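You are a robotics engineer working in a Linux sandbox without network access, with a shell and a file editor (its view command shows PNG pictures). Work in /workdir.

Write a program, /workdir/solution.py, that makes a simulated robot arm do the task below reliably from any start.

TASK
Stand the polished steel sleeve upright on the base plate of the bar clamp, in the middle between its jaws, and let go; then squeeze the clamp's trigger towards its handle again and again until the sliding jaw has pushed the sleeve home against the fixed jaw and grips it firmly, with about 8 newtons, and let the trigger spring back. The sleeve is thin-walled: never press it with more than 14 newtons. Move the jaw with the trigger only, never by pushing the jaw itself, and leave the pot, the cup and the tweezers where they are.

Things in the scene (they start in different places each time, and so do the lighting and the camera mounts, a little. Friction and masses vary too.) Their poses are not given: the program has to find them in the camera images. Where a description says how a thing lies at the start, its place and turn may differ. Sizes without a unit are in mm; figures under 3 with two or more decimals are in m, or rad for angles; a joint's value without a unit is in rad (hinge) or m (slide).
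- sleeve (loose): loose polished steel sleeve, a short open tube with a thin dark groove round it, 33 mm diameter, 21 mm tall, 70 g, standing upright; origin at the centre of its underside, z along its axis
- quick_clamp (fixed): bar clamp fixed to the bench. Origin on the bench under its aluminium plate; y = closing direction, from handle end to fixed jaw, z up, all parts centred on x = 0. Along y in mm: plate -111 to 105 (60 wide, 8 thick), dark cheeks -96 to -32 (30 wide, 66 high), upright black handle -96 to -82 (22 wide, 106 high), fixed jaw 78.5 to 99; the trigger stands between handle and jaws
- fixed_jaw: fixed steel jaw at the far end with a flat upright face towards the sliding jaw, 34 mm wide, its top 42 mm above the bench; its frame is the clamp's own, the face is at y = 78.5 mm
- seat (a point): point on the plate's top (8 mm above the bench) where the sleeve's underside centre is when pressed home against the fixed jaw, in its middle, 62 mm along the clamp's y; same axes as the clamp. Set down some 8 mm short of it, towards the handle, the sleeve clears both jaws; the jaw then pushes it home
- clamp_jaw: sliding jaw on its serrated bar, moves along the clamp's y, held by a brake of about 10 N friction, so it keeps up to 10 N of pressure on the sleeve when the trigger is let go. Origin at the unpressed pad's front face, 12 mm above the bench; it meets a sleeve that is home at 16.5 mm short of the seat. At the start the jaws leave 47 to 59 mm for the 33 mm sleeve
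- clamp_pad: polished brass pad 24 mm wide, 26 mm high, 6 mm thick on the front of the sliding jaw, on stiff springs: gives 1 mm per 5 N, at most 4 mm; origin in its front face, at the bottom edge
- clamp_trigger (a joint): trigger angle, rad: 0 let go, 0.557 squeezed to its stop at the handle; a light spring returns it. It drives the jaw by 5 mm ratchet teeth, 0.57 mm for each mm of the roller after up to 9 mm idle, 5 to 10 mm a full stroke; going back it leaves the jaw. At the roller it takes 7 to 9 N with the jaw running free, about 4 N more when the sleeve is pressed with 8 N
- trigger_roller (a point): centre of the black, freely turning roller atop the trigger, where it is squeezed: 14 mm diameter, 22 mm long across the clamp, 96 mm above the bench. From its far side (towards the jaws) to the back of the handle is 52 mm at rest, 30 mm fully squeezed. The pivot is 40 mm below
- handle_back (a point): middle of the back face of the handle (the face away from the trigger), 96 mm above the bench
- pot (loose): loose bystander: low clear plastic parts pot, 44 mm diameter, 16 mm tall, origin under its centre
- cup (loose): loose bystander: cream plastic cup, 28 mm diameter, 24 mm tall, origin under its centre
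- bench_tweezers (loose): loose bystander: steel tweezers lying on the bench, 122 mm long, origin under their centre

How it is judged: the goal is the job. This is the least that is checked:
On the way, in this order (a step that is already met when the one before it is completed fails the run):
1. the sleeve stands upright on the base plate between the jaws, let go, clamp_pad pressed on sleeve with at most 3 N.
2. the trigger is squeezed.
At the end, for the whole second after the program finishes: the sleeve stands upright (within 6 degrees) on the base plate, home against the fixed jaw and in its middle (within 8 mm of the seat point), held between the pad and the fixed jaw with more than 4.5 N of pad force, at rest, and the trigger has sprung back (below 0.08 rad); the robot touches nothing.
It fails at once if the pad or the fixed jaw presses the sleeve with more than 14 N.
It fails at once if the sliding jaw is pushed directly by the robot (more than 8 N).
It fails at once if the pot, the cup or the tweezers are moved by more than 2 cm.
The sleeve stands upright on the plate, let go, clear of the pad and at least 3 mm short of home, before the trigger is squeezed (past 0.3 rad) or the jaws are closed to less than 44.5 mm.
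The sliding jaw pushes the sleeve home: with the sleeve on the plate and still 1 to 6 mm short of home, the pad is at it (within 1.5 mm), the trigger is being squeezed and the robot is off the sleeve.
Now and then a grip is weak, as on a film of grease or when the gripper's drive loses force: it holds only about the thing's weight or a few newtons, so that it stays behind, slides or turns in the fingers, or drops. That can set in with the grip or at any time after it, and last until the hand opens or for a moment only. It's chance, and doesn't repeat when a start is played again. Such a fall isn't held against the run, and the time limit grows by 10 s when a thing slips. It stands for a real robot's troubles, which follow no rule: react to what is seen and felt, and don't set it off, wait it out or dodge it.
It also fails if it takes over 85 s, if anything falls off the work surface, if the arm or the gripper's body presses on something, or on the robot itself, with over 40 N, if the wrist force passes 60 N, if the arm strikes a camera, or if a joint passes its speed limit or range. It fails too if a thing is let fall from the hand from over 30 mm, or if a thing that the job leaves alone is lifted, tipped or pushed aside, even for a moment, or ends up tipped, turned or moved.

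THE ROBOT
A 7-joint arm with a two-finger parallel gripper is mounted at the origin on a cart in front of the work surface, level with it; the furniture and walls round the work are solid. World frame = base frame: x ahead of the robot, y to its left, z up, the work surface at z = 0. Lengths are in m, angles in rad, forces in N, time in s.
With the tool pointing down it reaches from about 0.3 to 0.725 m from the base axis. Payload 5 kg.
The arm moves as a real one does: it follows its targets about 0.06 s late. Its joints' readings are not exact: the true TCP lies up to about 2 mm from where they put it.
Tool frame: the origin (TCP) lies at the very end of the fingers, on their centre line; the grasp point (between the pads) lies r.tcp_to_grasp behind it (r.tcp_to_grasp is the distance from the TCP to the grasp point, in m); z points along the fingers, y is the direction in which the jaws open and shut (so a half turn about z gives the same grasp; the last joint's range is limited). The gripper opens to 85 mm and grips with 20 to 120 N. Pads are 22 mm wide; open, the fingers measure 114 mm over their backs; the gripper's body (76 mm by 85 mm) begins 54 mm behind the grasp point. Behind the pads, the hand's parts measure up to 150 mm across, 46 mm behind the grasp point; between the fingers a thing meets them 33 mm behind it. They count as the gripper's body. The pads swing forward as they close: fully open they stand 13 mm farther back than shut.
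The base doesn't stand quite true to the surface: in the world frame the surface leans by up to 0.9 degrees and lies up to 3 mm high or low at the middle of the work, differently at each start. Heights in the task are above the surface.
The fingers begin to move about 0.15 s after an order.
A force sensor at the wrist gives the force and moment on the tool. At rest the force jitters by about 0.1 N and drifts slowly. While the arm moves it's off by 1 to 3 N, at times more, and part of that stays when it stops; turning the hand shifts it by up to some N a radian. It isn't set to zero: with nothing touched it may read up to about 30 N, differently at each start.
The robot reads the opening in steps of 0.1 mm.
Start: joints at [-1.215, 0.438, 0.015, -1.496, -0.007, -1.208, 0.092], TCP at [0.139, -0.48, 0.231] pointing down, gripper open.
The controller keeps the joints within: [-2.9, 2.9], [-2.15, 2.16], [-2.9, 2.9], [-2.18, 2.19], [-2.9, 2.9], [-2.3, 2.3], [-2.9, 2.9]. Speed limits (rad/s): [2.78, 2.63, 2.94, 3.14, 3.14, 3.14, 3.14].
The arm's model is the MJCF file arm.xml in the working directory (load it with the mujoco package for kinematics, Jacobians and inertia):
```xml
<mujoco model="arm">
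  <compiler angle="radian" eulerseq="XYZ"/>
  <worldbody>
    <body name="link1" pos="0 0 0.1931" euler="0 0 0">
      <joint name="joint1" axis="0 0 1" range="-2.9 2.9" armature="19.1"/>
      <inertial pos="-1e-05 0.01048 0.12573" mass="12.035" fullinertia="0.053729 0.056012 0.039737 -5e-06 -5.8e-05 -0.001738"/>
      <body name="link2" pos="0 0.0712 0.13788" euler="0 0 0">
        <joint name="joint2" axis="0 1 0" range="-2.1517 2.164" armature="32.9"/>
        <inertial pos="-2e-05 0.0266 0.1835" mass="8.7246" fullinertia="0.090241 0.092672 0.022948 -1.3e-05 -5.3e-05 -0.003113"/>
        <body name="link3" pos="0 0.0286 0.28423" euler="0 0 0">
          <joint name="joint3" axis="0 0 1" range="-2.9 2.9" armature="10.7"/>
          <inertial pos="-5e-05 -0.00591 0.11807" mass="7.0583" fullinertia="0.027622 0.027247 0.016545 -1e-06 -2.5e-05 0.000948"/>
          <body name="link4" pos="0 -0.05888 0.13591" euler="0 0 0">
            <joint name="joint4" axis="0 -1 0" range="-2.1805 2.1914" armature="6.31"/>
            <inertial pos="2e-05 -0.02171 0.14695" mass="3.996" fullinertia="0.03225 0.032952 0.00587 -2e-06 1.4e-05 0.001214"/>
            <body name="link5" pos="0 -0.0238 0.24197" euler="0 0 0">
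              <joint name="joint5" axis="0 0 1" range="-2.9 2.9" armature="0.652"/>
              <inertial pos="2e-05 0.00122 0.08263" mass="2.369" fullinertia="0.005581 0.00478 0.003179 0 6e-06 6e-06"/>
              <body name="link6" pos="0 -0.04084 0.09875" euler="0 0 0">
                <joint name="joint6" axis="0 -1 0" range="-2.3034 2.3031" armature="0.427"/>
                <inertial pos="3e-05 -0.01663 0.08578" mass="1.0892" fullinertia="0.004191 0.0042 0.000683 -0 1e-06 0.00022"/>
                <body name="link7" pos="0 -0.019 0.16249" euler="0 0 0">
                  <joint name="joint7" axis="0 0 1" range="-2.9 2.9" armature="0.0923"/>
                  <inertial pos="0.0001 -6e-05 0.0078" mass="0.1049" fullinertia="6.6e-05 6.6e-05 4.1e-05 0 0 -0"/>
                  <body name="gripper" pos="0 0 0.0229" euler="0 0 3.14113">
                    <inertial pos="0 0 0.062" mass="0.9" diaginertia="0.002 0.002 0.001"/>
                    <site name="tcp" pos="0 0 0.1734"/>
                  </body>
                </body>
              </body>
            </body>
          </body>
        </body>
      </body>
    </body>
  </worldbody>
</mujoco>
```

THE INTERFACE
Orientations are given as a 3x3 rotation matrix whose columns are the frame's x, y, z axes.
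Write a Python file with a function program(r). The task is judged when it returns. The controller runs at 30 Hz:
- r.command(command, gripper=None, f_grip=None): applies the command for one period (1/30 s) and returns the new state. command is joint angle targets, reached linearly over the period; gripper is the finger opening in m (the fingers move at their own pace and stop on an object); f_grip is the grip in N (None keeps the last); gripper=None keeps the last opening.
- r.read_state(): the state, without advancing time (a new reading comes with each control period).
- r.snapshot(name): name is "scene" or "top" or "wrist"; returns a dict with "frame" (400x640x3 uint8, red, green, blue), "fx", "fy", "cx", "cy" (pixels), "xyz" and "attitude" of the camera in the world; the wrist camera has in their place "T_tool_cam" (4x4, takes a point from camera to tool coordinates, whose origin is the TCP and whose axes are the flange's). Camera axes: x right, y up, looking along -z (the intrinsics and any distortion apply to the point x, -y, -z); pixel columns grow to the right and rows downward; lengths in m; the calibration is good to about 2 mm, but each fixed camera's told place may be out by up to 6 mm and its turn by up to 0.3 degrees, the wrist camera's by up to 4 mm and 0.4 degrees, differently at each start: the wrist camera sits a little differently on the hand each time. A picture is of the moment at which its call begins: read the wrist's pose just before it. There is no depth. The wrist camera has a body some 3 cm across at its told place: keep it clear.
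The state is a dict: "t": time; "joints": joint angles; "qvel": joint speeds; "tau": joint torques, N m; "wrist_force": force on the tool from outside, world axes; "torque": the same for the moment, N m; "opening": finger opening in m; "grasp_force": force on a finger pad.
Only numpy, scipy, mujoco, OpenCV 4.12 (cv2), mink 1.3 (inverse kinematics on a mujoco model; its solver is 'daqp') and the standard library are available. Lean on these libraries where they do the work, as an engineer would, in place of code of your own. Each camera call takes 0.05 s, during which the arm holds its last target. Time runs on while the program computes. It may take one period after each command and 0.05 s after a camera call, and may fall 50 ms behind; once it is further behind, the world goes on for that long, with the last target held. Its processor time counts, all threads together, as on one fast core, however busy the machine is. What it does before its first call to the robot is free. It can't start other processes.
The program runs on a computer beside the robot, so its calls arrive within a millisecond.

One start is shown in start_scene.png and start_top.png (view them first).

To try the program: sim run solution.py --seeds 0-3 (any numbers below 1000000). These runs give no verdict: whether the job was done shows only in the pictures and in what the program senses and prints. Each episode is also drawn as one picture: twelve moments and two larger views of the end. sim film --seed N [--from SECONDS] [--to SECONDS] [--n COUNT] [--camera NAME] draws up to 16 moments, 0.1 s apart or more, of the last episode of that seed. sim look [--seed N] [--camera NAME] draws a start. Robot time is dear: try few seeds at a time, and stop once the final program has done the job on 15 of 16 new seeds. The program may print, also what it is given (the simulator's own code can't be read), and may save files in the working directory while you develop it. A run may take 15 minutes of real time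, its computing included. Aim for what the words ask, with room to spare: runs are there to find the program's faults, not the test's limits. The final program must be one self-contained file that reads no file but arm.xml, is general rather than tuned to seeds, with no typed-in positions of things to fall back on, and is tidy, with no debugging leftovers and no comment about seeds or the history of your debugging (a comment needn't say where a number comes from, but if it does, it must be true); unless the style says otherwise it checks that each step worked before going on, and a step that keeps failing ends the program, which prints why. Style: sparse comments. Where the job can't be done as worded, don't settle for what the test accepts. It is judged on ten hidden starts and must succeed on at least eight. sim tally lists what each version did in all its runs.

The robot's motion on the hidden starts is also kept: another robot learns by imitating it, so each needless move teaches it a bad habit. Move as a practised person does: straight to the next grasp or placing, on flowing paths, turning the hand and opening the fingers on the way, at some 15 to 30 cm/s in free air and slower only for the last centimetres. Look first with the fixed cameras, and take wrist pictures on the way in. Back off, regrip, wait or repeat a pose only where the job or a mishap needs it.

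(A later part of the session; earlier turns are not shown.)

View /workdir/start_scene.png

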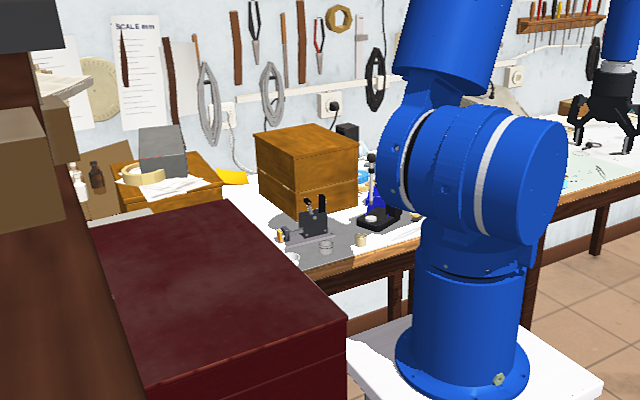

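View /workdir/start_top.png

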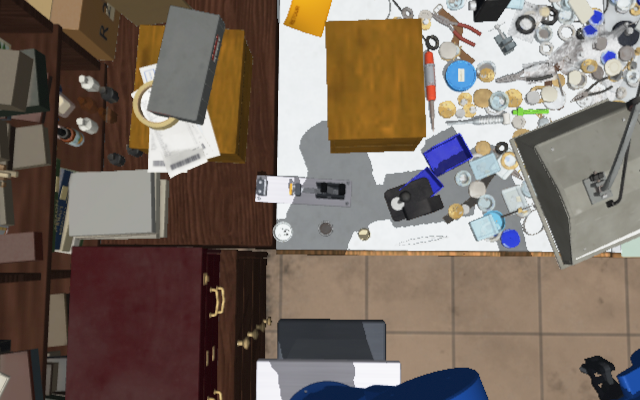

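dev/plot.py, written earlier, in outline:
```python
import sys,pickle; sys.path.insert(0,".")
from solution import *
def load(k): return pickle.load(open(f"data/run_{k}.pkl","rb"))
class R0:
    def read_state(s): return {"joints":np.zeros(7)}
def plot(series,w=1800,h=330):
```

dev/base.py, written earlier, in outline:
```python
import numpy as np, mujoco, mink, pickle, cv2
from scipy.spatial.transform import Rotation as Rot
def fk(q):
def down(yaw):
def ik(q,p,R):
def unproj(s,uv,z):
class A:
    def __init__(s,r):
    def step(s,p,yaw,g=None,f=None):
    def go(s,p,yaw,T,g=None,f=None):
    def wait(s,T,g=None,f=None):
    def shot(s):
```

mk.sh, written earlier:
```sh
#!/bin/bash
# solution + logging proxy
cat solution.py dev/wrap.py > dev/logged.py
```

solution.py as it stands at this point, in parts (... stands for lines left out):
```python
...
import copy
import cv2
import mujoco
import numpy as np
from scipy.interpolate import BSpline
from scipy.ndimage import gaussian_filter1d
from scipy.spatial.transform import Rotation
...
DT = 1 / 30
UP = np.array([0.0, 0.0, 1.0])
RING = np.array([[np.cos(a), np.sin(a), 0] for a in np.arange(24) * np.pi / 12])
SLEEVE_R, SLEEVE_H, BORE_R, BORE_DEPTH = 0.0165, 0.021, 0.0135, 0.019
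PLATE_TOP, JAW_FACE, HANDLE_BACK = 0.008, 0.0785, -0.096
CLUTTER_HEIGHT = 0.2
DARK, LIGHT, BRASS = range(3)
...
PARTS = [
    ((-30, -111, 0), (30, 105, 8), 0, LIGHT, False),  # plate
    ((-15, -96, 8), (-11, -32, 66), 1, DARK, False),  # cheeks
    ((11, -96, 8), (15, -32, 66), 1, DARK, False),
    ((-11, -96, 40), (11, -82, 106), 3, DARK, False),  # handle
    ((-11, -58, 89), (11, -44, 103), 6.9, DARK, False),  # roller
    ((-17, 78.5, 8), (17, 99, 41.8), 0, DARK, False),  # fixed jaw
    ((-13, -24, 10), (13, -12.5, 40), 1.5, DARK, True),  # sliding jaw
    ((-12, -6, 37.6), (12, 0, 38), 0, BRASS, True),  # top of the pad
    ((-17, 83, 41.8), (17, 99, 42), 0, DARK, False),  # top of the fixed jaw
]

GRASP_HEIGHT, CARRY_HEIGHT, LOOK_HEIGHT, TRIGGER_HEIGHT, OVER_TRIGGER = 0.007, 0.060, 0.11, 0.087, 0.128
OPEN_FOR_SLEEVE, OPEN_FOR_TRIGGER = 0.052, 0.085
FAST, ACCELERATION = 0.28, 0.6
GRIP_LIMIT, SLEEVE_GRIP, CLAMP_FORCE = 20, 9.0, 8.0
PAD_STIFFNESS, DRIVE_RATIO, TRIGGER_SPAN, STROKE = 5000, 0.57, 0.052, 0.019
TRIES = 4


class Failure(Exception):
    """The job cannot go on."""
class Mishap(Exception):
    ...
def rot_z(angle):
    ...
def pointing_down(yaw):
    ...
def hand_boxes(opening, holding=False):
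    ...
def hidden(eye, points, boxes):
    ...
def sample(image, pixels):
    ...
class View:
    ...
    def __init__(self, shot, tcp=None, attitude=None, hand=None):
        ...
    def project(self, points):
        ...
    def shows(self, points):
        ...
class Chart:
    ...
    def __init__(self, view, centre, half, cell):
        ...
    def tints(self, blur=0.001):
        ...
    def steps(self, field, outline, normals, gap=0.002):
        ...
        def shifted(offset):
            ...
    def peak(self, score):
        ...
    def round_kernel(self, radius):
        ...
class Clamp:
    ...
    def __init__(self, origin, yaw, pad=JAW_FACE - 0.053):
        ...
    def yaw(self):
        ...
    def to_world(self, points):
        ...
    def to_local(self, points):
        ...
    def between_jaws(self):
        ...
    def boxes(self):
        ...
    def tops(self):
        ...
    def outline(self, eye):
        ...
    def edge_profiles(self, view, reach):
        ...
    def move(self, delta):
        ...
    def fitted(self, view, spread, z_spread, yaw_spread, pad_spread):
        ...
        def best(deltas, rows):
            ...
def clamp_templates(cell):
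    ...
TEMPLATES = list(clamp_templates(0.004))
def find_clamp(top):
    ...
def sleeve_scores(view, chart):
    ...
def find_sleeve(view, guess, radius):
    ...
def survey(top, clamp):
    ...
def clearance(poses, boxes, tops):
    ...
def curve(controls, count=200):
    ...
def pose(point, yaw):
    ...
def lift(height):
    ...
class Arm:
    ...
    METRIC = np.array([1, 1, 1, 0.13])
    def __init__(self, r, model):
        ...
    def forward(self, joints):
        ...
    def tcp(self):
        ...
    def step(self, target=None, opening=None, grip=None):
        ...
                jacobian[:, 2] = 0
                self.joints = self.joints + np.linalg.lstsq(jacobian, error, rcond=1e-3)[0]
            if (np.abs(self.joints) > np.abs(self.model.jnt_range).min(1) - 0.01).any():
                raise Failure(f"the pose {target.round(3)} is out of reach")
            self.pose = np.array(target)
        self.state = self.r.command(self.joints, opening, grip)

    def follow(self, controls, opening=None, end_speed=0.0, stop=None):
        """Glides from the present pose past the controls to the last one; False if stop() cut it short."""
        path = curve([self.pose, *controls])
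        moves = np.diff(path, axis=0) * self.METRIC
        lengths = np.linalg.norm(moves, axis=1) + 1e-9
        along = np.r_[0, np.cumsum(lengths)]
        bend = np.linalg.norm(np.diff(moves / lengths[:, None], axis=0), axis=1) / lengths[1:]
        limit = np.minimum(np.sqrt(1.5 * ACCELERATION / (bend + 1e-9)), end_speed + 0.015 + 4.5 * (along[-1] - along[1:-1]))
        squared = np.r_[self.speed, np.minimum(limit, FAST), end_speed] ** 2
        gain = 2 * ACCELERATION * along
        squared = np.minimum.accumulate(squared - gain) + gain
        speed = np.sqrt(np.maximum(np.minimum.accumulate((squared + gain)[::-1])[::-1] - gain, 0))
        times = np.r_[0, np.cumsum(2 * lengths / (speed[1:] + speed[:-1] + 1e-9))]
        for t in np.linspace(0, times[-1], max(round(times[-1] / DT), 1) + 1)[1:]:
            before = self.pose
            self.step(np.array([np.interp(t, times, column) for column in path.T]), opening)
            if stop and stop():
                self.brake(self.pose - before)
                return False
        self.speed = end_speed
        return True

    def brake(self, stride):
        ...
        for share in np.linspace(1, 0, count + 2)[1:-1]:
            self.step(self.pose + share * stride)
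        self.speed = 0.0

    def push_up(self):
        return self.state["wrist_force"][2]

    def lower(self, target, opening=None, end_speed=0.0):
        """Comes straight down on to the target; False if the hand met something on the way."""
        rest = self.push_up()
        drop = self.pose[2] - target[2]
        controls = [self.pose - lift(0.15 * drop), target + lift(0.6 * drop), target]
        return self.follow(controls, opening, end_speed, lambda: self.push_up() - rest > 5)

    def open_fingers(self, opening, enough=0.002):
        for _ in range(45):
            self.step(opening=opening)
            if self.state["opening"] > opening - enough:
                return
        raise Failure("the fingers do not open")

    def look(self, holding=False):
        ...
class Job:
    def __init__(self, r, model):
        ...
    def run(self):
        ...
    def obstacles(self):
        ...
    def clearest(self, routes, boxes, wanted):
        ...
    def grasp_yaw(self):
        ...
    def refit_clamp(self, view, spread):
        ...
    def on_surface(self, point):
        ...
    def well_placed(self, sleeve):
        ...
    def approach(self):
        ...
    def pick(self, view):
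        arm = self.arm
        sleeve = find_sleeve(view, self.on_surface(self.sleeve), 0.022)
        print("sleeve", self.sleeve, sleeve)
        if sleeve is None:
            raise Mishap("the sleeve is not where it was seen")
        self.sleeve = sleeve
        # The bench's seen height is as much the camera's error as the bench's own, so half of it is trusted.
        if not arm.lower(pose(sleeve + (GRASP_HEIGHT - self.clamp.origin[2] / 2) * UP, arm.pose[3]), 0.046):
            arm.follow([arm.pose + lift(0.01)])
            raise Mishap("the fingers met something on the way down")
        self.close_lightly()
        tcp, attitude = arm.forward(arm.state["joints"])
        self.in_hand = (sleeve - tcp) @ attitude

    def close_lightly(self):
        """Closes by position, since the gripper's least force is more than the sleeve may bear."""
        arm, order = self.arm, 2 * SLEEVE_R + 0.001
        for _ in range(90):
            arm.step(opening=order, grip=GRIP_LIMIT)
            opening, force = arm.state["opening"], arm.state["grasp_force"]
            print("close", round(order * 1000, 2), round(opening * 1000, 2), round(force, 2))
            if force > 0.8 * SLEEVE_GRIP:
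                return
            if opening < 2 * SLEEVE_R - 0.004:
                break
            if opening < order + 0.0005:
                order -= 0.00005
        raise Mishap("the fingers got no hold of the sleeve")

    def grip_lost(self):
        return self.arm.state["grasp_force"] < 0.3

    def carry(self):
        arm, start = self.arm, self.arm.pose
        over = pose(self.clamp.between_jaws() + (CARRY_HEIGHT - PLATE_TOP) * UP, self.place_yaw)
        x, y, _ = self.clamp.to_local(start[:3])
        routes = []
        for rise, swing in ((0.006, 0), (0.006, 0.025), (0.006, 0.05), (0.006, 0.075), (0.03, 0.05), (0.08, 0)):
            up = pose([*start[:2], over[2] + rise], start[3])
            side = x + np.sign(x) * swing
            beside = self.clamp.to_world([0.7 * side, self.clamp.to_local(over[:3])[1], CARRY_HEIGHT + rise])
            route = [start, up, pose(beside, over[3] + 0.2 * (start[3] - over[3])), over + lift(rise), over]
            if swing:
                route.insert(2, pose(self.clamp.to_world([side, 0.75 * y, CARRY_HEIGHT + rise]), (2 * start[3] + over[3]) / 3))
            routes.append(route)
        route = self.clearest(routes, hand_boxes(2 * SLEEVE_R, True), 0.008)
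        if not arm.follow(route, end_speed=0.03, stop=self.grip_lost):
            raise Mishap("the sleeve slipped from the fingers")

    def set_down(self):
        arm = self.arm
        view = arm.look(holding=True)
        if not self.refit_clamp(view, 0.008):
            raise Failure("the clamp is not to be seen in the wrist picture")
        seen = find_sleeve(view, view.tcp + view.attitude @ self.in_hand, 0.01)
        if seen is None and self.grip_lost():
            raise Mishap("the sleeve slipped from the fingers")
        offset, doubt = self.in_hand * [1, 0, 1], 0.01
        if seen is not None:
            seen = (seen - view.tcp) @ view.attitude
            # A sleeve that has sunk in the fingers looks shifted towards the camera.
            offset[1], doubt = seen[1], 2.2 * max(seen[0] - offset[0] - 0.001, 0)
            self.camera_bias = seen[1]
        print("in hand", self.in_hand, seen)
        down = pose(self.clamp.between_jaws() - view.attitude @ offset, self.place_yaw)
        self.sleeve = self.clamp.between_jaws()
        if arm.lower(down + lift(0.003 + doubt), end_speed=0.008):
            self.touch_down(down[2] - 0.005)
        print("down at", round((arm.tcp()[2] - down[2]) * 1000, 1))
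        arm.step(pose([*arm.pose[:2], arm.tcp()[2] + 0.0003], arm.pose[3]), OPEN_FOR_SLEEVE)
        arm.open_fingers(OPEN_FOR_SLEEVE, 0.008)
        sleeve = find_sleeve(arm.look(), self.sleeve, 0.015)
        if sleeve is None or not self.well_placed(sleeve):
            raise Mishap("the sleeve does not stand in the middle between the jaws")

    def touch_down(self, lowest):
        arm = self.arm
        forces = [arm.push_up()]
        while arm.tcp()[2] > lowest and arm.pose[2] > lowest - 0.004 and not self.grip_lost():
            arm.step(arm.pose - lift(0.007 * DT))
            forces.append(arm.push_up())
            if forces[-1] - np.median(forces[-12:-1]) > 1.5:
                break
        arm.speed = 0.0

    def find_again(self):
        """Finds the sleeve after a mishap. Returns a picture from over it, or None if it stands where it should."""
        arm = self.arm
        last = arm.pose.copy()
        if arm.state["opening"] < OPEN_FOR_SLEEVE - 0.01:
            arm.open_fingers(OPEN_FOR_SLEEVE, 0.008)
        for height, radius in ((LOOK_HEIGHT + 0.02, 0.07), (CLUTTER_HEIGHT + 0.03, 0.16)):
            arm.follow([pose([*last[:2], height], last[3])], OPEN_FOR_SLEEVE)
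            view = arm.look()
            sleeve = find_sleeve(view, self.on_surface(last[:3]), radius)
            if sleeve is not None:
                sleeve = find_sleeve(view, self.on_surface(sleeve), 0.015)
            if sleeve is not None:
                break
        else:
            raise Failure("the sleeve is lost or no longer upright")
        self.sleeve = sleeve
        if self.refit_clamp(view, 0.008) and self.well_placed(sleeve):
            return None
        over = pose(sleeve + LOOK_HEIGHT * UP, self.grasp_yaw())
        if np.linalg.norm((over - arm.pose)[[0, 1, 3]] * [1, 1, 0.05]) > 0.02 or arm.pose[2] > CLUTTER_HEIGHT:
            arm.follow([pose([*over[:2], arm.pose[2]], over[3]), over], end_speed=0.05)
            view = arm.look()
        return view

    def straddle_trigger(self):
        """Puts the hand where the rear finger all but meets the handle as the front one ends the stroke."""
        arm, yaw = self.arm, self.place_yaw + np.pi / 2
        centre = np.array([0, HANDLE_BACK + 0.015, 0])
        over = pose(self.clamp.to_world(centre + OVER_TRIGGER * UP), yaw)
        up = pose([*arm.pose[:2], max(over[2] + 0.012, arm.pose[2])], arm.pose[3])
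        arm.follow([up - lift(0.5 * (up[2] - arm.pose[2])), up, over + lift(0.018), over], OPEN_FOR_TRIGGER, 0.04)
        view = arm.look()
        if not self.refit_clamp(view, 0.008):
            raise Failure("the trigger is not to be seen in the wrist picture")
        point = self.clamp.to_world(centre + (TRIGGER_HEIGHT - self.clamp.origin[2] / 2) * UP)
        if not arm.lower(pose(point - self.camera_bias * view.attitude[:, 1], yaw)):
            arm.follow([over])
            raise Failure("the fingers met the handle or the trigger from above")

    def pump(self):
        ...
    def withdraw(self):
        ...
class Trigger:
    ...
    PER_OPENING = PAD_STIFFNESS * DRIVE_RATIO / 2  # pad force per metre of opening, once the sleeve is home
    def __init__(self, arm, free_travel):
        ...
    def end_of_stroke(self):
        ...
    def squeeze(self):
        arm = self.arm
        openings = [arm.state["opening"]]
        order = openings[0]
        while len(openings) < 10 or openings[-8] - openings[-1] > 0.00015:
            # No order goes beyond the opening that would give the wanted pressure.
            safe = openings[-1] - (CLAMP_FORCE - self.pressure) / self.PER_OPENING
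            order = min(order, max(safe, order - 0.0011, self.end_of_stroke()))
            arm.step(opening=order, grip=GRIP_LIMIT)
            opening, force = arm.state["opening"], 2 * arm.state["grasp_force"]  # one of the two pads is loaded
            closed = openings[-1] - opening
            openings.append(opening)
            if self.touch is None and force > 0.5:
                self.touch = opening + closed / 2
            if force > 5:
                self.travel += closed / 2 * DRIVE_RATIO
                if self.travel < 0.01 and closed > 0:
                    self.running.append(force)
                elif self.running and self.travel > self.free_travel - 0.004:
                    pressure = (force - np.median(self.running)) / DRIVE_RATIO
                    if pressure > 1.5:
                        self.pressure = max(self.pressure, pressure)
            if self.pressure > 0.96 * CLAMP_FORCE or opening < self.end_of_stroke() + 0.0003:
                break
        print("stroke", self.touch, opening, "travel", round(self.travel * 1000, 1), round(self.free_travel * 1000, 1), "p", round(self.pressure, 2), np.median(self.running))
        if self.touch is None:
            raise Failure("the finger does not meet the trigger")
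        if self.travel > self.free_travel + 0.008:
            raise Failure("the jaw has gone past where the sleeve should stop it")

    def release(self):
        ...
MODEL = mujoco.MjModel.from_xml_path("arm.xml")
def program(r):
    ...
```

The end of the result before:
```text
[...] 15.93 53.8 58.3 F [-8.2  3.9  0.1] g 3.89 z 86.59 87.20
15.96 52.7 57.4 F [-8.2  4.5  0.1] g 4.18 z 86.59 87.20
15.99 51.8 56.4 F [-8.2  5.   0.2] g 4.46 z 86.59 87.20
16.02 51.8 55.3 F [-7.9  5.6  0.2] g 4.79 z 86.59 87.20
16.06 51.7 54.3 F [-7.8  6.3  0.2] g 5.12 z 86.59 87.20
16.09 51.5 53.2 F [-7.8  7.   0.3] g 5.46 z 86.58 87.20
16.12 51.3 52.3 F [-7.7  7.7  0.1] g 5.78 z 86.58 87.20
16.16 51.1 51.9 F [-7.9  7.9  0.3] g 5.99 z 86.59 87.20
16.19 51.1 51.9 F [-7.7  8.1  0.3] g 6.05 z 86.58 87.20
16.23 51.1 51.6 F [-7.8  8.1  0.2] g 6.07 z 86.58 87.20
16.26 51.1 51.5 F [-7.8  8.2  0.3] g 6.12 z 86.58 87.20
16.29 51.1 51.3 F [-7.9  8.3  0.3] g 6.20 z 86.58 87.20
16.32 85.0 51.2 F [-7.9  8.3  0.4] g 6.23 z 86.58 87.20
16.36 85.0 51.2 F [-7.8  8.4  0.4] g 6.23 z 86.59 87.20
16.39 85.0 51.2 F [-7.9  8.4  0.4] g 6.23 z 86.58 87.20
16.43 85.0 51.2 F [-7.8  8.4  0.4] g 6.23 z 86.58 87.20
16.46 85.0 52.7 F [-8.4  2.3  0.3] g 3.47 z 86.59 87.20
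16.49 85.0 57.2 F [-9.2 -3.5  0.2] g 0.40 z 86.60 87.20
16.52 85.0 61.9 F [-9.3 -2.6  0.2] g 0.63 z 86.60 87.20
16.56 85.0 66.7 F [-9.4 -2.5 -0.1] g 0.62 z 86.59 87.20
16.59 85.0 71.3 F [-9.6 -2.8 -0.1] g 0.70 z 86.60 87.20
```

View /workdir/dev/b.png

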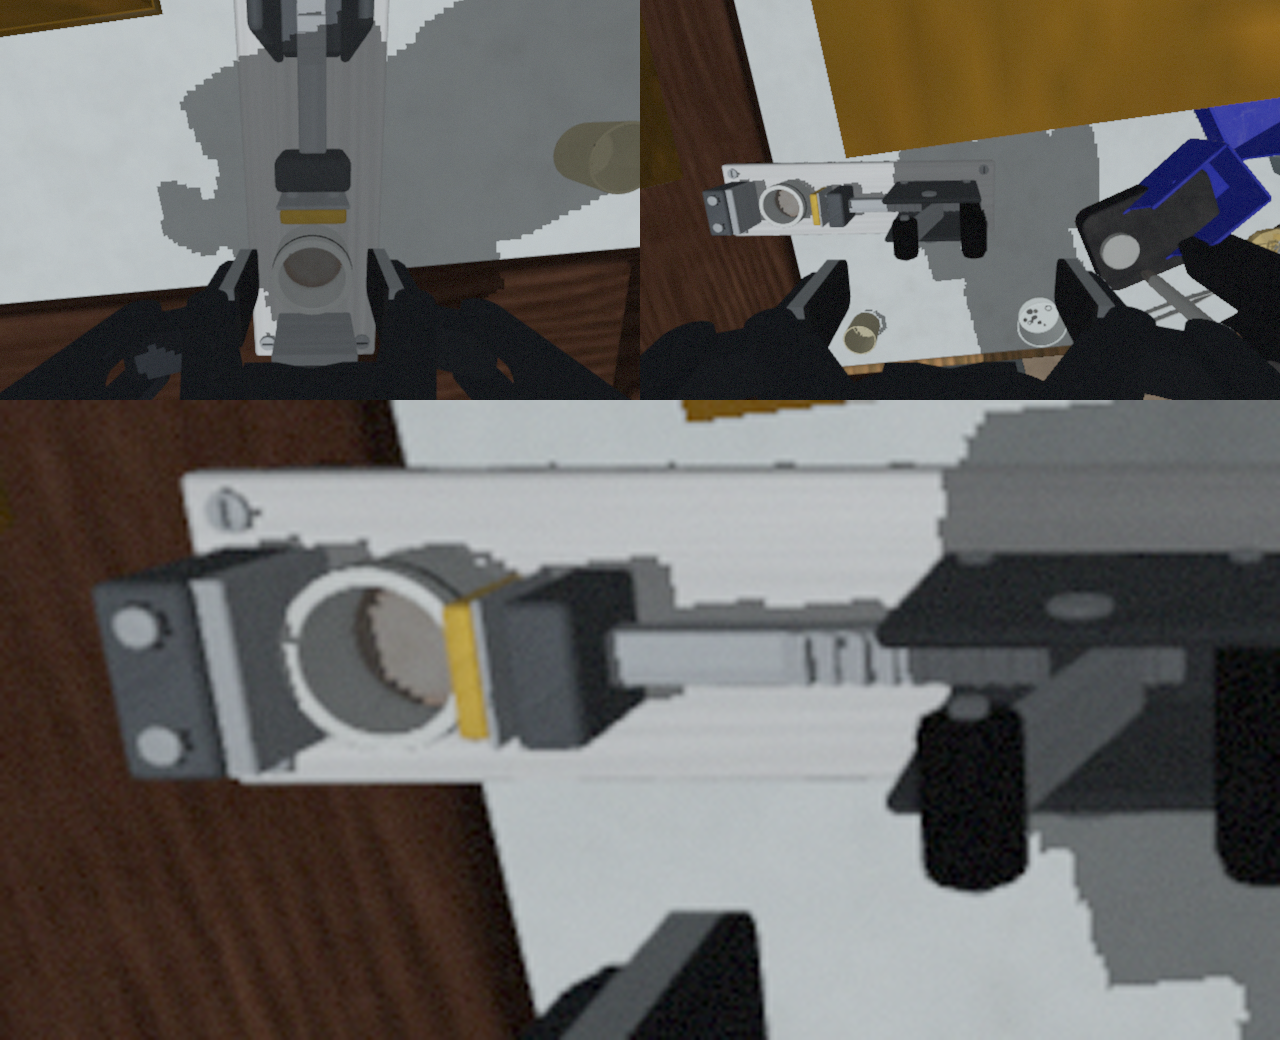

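```bash
cd /workdir; python - <<'E'
s=open("solution.py").read()
def rep(a,b):
    global s
    assert s.count(a)==1,(s.count(a),a); s=s.replace(a,b)
def between(a,b,new):
    global s
    i=s.index(a); j=s.index(b,i); s=s[:i]+new+s[j:]
rep("((-13, -24, 10), (13, -12.5, 40)","((-13, -23, 10), (13, -11.5, 40)")
rep("OPEN_FOR_SLEEVE, OPEN_FOR_TRIGGER = 0.052, 0.085","OPEN_FOR_SLEEVE, OPEN_FOR_TRIGGER = 0.048, 0.085")
rep("def follow(self, controls, opening=None, end_speed=0.0, stop=None):","def follow(self, controls, opening=None, end_speed=0.0, stop=None, open_after=0.0):")
rep("for column in path.T]), opening)","for column in path.T]), opening if t > open_after else None)")
rep("end_speed + 0.015 + 4.5 * (along","max(end_speed, 0.015) + 4.5 * (along") if False else None
rep("limit = np.minimum(np.sqrt(1.5 * ACCELERATION / (bend + 1e-9)), end_speed + 0.015 + 4.5 * (along[-1] - along[1:-1]))",
    "taper = (end_speed or 0.015) + 5 * (along[-1] - along[1:-1])\n        limit = np.minimum(np.sqrt(1.5 * ACCELERATION / (bend + 1e-9)), taper)")
between("    def lower(self","    def open_fingers",'''    def lower(self, target, end_speed=0.0, stop=lambda: False):
        """Comes straight down on to the target; False if the hand met something on the way or stop() held."""
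        rest, drop = self.push_up(), self.pose[2] - target[2]
        controls = [self.pose - lift(0.15 * drop), target + lift(0.6 * drop), target]
        return self.follow(controls, None, end_speed, lambda: self.push_up() - rest > 5 or stop())

''')
rep("arm.pose[3]), 0.046):","arm.pose[3])):")
between("    def close_lightly","    def grip_lost",'''    def close_lightly(self):
        """Closes by position, since the gripper's least force is more than the sleeve may bear."""
        arm, order = self.arm, 2 * SLEEVE_R - 0.0011
        for tick in range(24):
            arm.step(opening=order, grip=GRIP_LIMIT)
            if arm.state["grasp_force"] > SLEEVE_GRIP:
                return
            if tick > 10:
                order -= 0.00003
        raise Mishap("the fingers got no firm hold of the sleeve")

''')
rep("GRIP_LIMIT, SLEEVE_GRIP, CLAMP_FORCE = 20, 9.0, 8.0","GRIP_LIMIT, SLEEVE_GRIP, CLAMP_FORCE = 20, 6.0, 8.0")
rep('''    def carry(self):
        arm, start = self.arm, self.arm.pose
''','''    def carry(self):
        while not self.arm.follow(self.carry_route(), end_speed=0.04, stop=self.grip_lost):
            for _ in range(4):
                self.arm.step()
            if self.grip_lost():
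                raise Mishap("the sleeve slipped from the fingers")

    def carry_route(self):
        """Up, round the clamp's tall parts and into the gap between the jaws from the side."""
        start = self.arm.pose
''')
between("        route = self.clearest(routes, hand_boxes(2 * SLEEVE_R","    def set_down","        return self.clearest(routes, hand_boxes(2 * SLEEVE_R, True), 0.008)\n\n")
between("        if arm.lower(down + lift(0.003","        sleeve = find_sleeve(arm.look(), self.sleeve",'''        if arm.lower(down + lift(0.0015 + doubt), CREEP, self.grip_lost):
            self.touch_down(down[2] - 0.003)
        print("down at", round((arm.tcp()[2] - down[2]) * 1000, 1))
        if arm.tcp()[2] > down[2] + 0.025 and not self.grip_lost():
            raise Failure("the sleeve met a jaw on the way down")
        arm.open_fingers(OPEN_FOR_SLEEVE, 0.006)
''')
rep("arm.step(arm.pose - lift(0.007 * DT))","arm.step(arm.pose - lift(CREEP * DT))")
rep("""> 1.5:
                break
        arm.speed""","""> 1.0:
                arm.step(pose([*arm.pose[:2], arm.tcp()[2] + 0.0005], arm.pose[3]), OPEN_FOR_SLEEVE)
                break
        arm.speed""")
rep("FAST, ACCELERATION = 0.28, 0.6","FAST, CREEP, ACCELERATION = 0.28, 0.004, 0.6")
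rep("""        if arm.state["opening"] < OPEN_FOR_SLEEVE - 0.01:
            arm.open_fingers(OPEN_FOR_SLEEVE, 0.008)
""","""        if arm.state["opening"] < OPEN_FOR_SLEEVE - 0.006:
            arm.open_fingers(OPEN_FOR_SLEEVE, 0.006)
""")
rep("arm.follow([up - lift(0.5 * (up[2] - arm.pose[2])), up, over + lift(0.018), over], OPEN_FOR_TRIGGER, 0.04)","arm.follow([up, over + lift(0.022), over], OPEN_FOR_TRIGGER, 0.05, open_after=0.4)")
rep("self.travel += closed / 2","self.travel += max(closed, 0) / 2")
rep("elif self.running and self.travel > self.free_travel - 0.004:","elif self.running:")
open("solution.py","w").write(s)
E
dev/mk.sh; for s in 7 39 20 33; do sim run dev/logged.py --seeds $s; done
```

```text
seed 7: stopped at 5.97 s: the arm or the gripper's body pressed on something with over 40 N (gripper body on corner_stuff_c1) (5.97 s, 0.16 s of it while the program computed)
  peaks (forces smoothed over 0.04 s; joint_speed as a share of its limit): {'wrist_N': 38.73, 'joint_speed': 0.31}
  printed:
    route 5 [0.025 0.025 0.025 0.025 0.025]
    clamp [471.3 155.8  -2.7] [ 0.  -0.  -3.6] 28.3 0.57
    sleeve [0.532 0.008 0.   ] [ 0.5324  0.007  -0.0027]
    route 2 [0.007 0.01 ]
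    log 85053388
seed 7 drawn, picture: /workdir/pics/film_6_7.png
1 run
seed 39: ran (18.15 s, 0.12 s of it while the program computed)
  peaks (forces smoothed over 0.04 s; joint_speed as a share of its limit): {'wrist_N': 12.37, 'joint_speed': 0.69}
  printed:
    route 5 [0.008 0.014 0.018 0.018 0.019]
    clamp [532.5  61.7  -0.2] [  0.1  -0.1 -14.6] 29.9 0.37
    sleeve [ 0.48  -0.092  0.   ] [ 0.4804 -0.0895 -0.0002]
    route 3 [0.   0.   0.01]
    clamp [530.7  58.6   1.1] [  0.1  -0.2 -14.1] 31.4 0.49
    in hand [-0.     -0.0004  0.0076] [0.0012 0.0009 0.0076]
    down at 1.9
    placed 0.5 -0.2
    clamp [532.3  60.7  -0.3] [  0.7  -0.1 -14.2] 30.7 0.46
    stroke 0.073128 0.035376000000000005 travel 6.7 14.8 p 0.0 7.930854856967926
    stroke 0.073128 0.035376000000000005 travel 17.0 14.8 p 5.99 7.852656841278076
    stroke 0.073128 0.06718800000000001 travel 18.0 14.8 p 7.73 7.852656841278076
    clamp [532.2  61.2  -1. ] [  1.   -0.1 -14.2] 47.2 0.47
    end None
    Done: the clamp grips the sleeve with about 7.7 N.
    log 84269833
seed 39 drawn, picture: /workdir/pics/film_7_39.png
1 run
seed 20: ran (15.43 s, 0.13 s of it while the program computed)
  peaks (forces smoothed over 0.04 s; joint_speed as a share of its limit): {'wrist_N': 21.57, 'joint_speed': 0.67}
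  printed:
    route 1 [0.067]
    clamp [553.    2.8   3.3] [-0.1 -0.  -0. ] 27.7 0.42
    sleeve [0.432 0.088 0.   ] [0.438  0.0926 0.0033]
    route 1 [0.011]
    clamp [549.9   2.7   1.5] [-0.1 -0.2 -0.1] 27.6 0.48
    in hand [0.0002 0.0004 0.0059] [ 0.0011 -0.0008  0.0059]
    down at 3.2
    placed 0.4 0.4
    clamp [548.    4.7   2.7] [-0.2 -0.1  0.3] 27.0 0.42
    stroke 0.07207200000000001 0.034188 travel 10.3 18.5 p 0.0 7.907899618148804
    stroke 0.07207200000000001 0.034188 travel 20.7 18.5 p 7.26 7.907899618148804
    clamp [548.    4.8   2.5] [-0.2  0.1  0.2] 45.6 0.39
    end None
    Done: the clamp grips the sleeve with about 7.3 N.
    log 89682131
seed 20 drawn, picture: /workdir/pics/film_8_20.png
1 run
seed 33: ran (18.02 s, 0.18 s of it while the program computed)
  peaks (forces smoothed over 0.04 s; joint_speed as a share of its limit): {'wrist_N': 17.2, 'joint_speed': 0.66}
  printed:
    route 1 [0.049]
    clamp [556.1  15.1   0.9] [-0.1 -0.  -8.6] 21.6 0.44
    sleeve [0.478 0.09  0.   ] [0.4805 0.0806 0.0009]
    route 1 [0.013]
    clamp [555.5  15.9  -5.2] [-0.2  0.  -8.8] 22.1 0.4
    in hand [0.0002 0.0004 0.0071] [-0.0005 -0.0014  0.0071]
    down at 5.5
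    placed -0.8 3.1
    clamp [557.9  21.   -5.6] [-0.2  0.3 -8.8] 21.8 0.38
    stroke 0.07524 0.037488 travel 5.5 23.7 p 0.0 8.007423877716064
    stroke 0.07524 0.037356 travel 15.8 23.7 p 0.0 7.945505082607269
    stroke 0.07524 0.037356 travel 26.0 23.7 p 5.12 7.945505082607269
    stroke 0.07524 0.06864 travel 27.2 23.7 p 7.68 7.945505082607269
    clamp [557.9  21.4  -5.7] [-0.1  0.5 -8.8] 47.2 0.45
    end [0.0009 0.0649 0.008 ]
    Done: the clamp grips the sleeve with about 7.7 N.
    log 86722175
seed 33 drawn, picture: /workdir/pics/film_9_33.png
1 run
```

```bash
cd /workdir; python dev/plot.py 85053388; cp dev/b.png dev/c.png;  cp dev/a.png dev/d.png; python dev/plot.py 86722175
```

View /workdir/pics/film_6_7.png

View /workdir/dev/b.png

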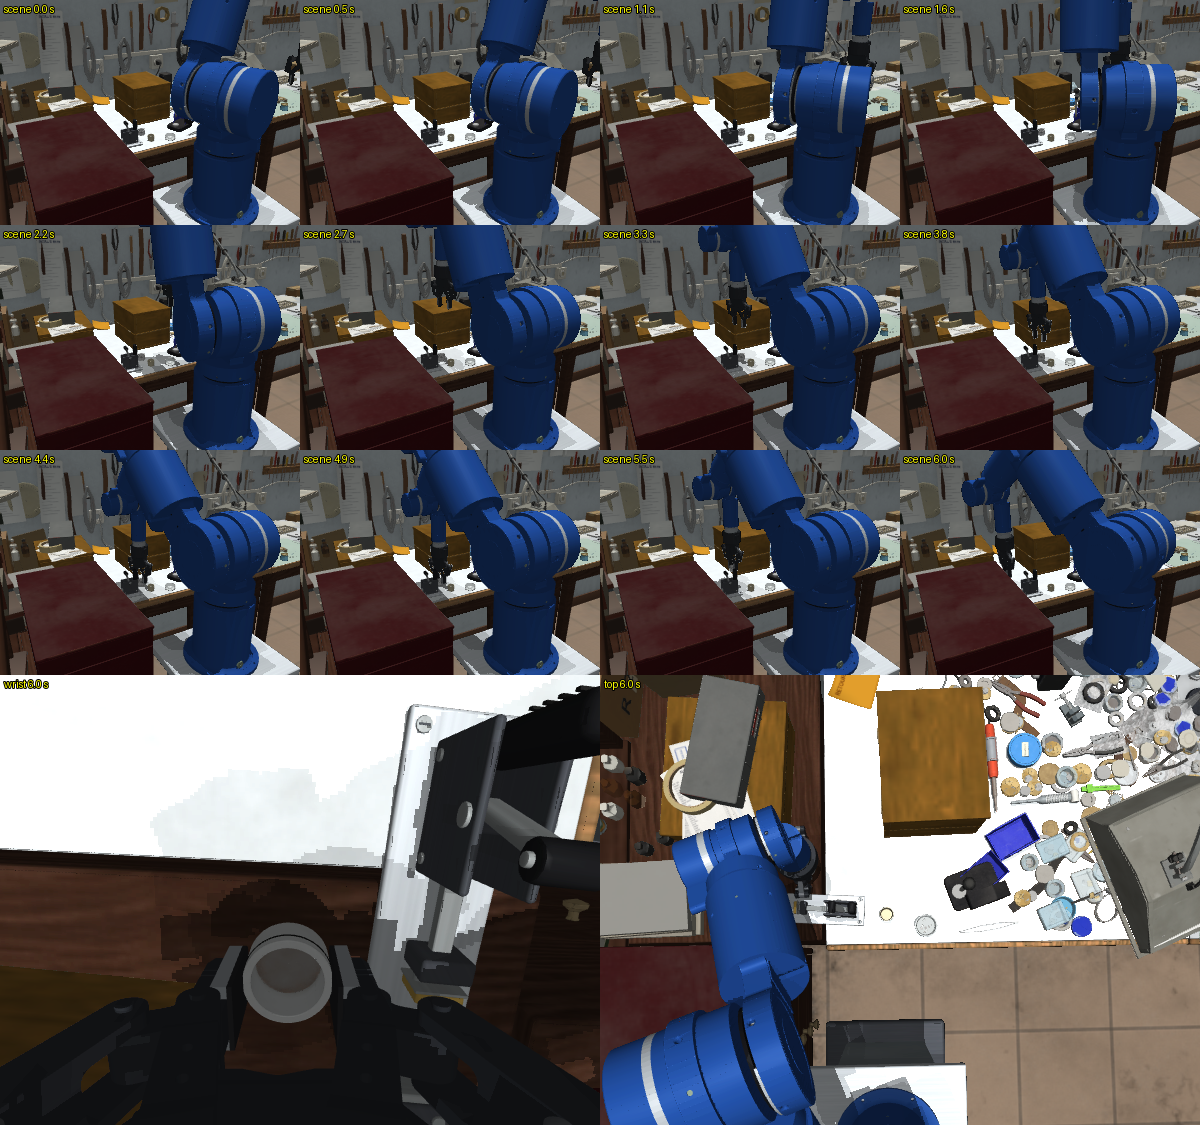

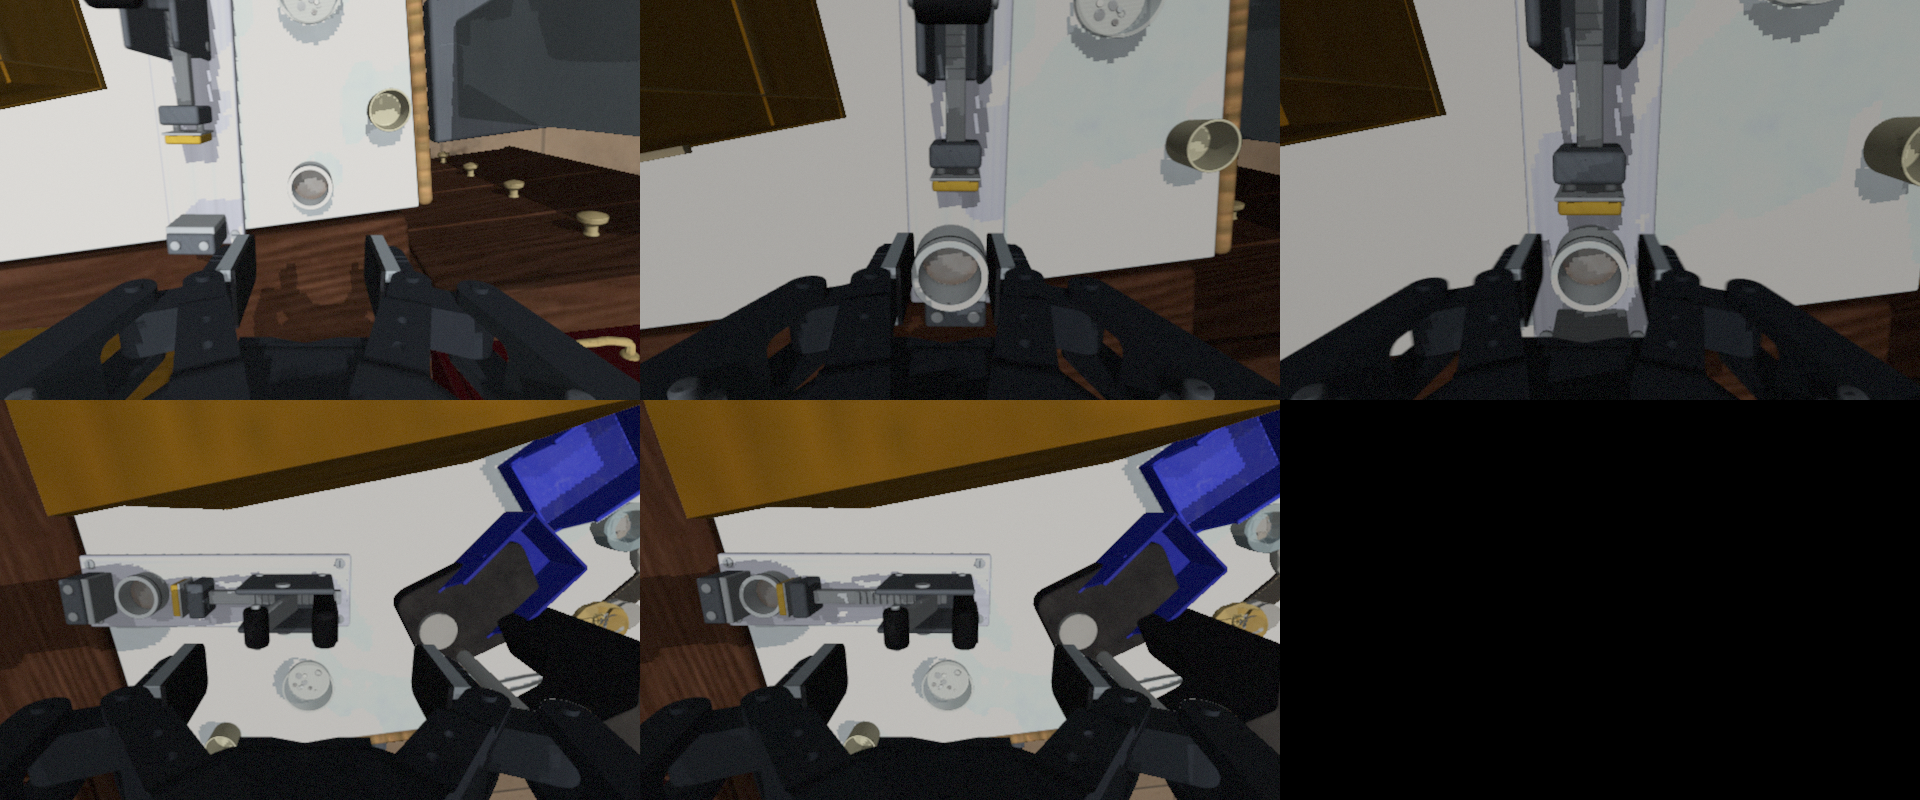

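```bash
cd /workdir; python - <<'E'
import sys; sys.path.insert(0,"dev")
from plot import *
from base import tri
np.set_printoptions(suppress=True,precision=4)
log,shots=load(85053388); t,p,pc,F,o,oc,gf=arrays(log)
for i in range(len(t)-14,len(t)): R=ARM.forward(log[i][0]["joints"])[1]; print(round(t[i],2),p[i],np.arctan2(R[1,0],R[0,0]).round(2),(F[i]-F[-10]).round(1),(log[i][0]["torque"]-log[-10][0]["torque"]).round(2))
d=pickle.load(open("data/start_85673890.pkl","rb"))
for n,a,b in (("small box near-right corner",(474,315),(436,1143)),("far-right",(490,67),(388,1080)),("grey near right",(395,247),(362,1086)),("grey far right",(443,35),(352,1026)),("paper",(441,314),(410,1143)),("paper2",(346,358),(280,1176)),("books",(305,345),(290,1192))):
    print(n,tri([(d["top"],np.array(a)/2),(d["scene"],(np.array(b)-[0,800])/2)]))
log,shots=load(86722175)
def view(s,hold=False): return View(s[2],*ARM.forward(s[1]["joints"]),hand_boxes(s[1]["opening"],hold))
c=find_clamp(View(shots[0][2])); print(c.origin)
v=view(shots[1])
for z in (0,-.003,-.006):
    c.origin[2]=z; f,su=c.fitted(v,.014,.004,.015,.003); print(f.origin,su); f,su=f.fitted(v,.004,.004,.015,.003); print("  ",f.origin,su)
E
```

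```text
5.52 [0.5537 0.0343 0.0675] -1.38 [0.2 0.7 2.7] [-0.01 -0.02 -0.01]
5.56 [0.5547 0.0404 0.067 ] -1.39 [0.2 0.3 1.1] [-0.01 -0.02 -0.01]
5.59 [0.5552 0.0473 0.0663] -1.4 [ 0.8  0.6 -0.2] [-0.02 -0.03 -0.  ]
5.62 [0.5553 0.0551 0.0657] -1.41 [ 0.3 -0.2  0.5] [-0.01 -0.01  0.01]
5.66 [0.555  0.0636 0.0653] -1.42 [0. 0. 0.] [0. 0. 0.]
5.69 [0.5546 0.0728 0.0651] -1.44 [ 0.5 -0.   0.1] [ 0.02 -0.01  0.  ]
5.72 [0.5541 0.0823 0.065 ] -1.44 [-0.7  1.   0.9] [ 0.04 -0.   -0.01]
5.76 [0.5535 0.092  0.0651] -1.45 [-0.7  0.6  1.4] [ 0.04 -0.01 -0.01]
5.79 [0.5528 0.1017 0.0652] -1.46 [-0.6  0.5  1.4] [0.07 0.   0.01]
5.82 [0.5519 0.1113 0.0654] -1.47 [-1.6  0.   2.1] [0.06 0.   0.  ]
5.86 [0.551  0.1208 0.0656] -1.48 [-0.7  1.   2.7] [ 0.07 -0.01  0.01]
5.89 [0.5499 0.1302 0.0657] -1.49 [-0.2  1.1  1.7] [ 0.06 -0.02  0.  ]
5.92 [0.5487 0.1394 0.0658] -1.5 [-0.1  0.1  0.4] [ 0.05 -0.02  0.  ]
5.96 [0.5472 0.1485 0.0658] -1.51 [-0.5  0.2  1. ] [ 0.05 -0.02  0.01]
small box near-right corner (array([0.5869, 0.1836, 0.1592]), [np.float64(2.4), np.float64(2.4)])
far-right (array([0.8463, 0.1686, 0.1601]), [np.float64(5.1), np.float64(5.1)])
grey near right (array([0.6413, 0.248 , 0.2244]), [np.float64(5.9), np.float64(5.9)])
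grey far right (array([0.8486, 0.204 , 0.2389]), [np.float64(4.7), np.float64(4.7)])
paper (array([0.5861, 0.2146, 0.1664]), [np.float64(3.9), np.float64(3.9)])
paper2 (array([0.5484, 0.3365, 0.165 ]), [np.float64(22.5), np.float64(22.5)])
books (array([0.5563, 0.3549, 0.152 ]), [np.float64(4.7), np.float64(4.7)])
[ 0.5529  0.0222 -0.    ]
[0.5561 0.0151 0.001 ] 0.44594594594594594
   [0.5559 0.0151 0.0021] 0.46296296296296297
[ 0.5569  0.0148 -0.0024] 0.4304932735426009
   [ 0.5568  0.0147 -0.002 ] 0.4375
[ 0.5571  0.0152 -0.0037] 0.415929203539823
   [ 0.557   0.015  -0.0034] 0.415929203539823
```

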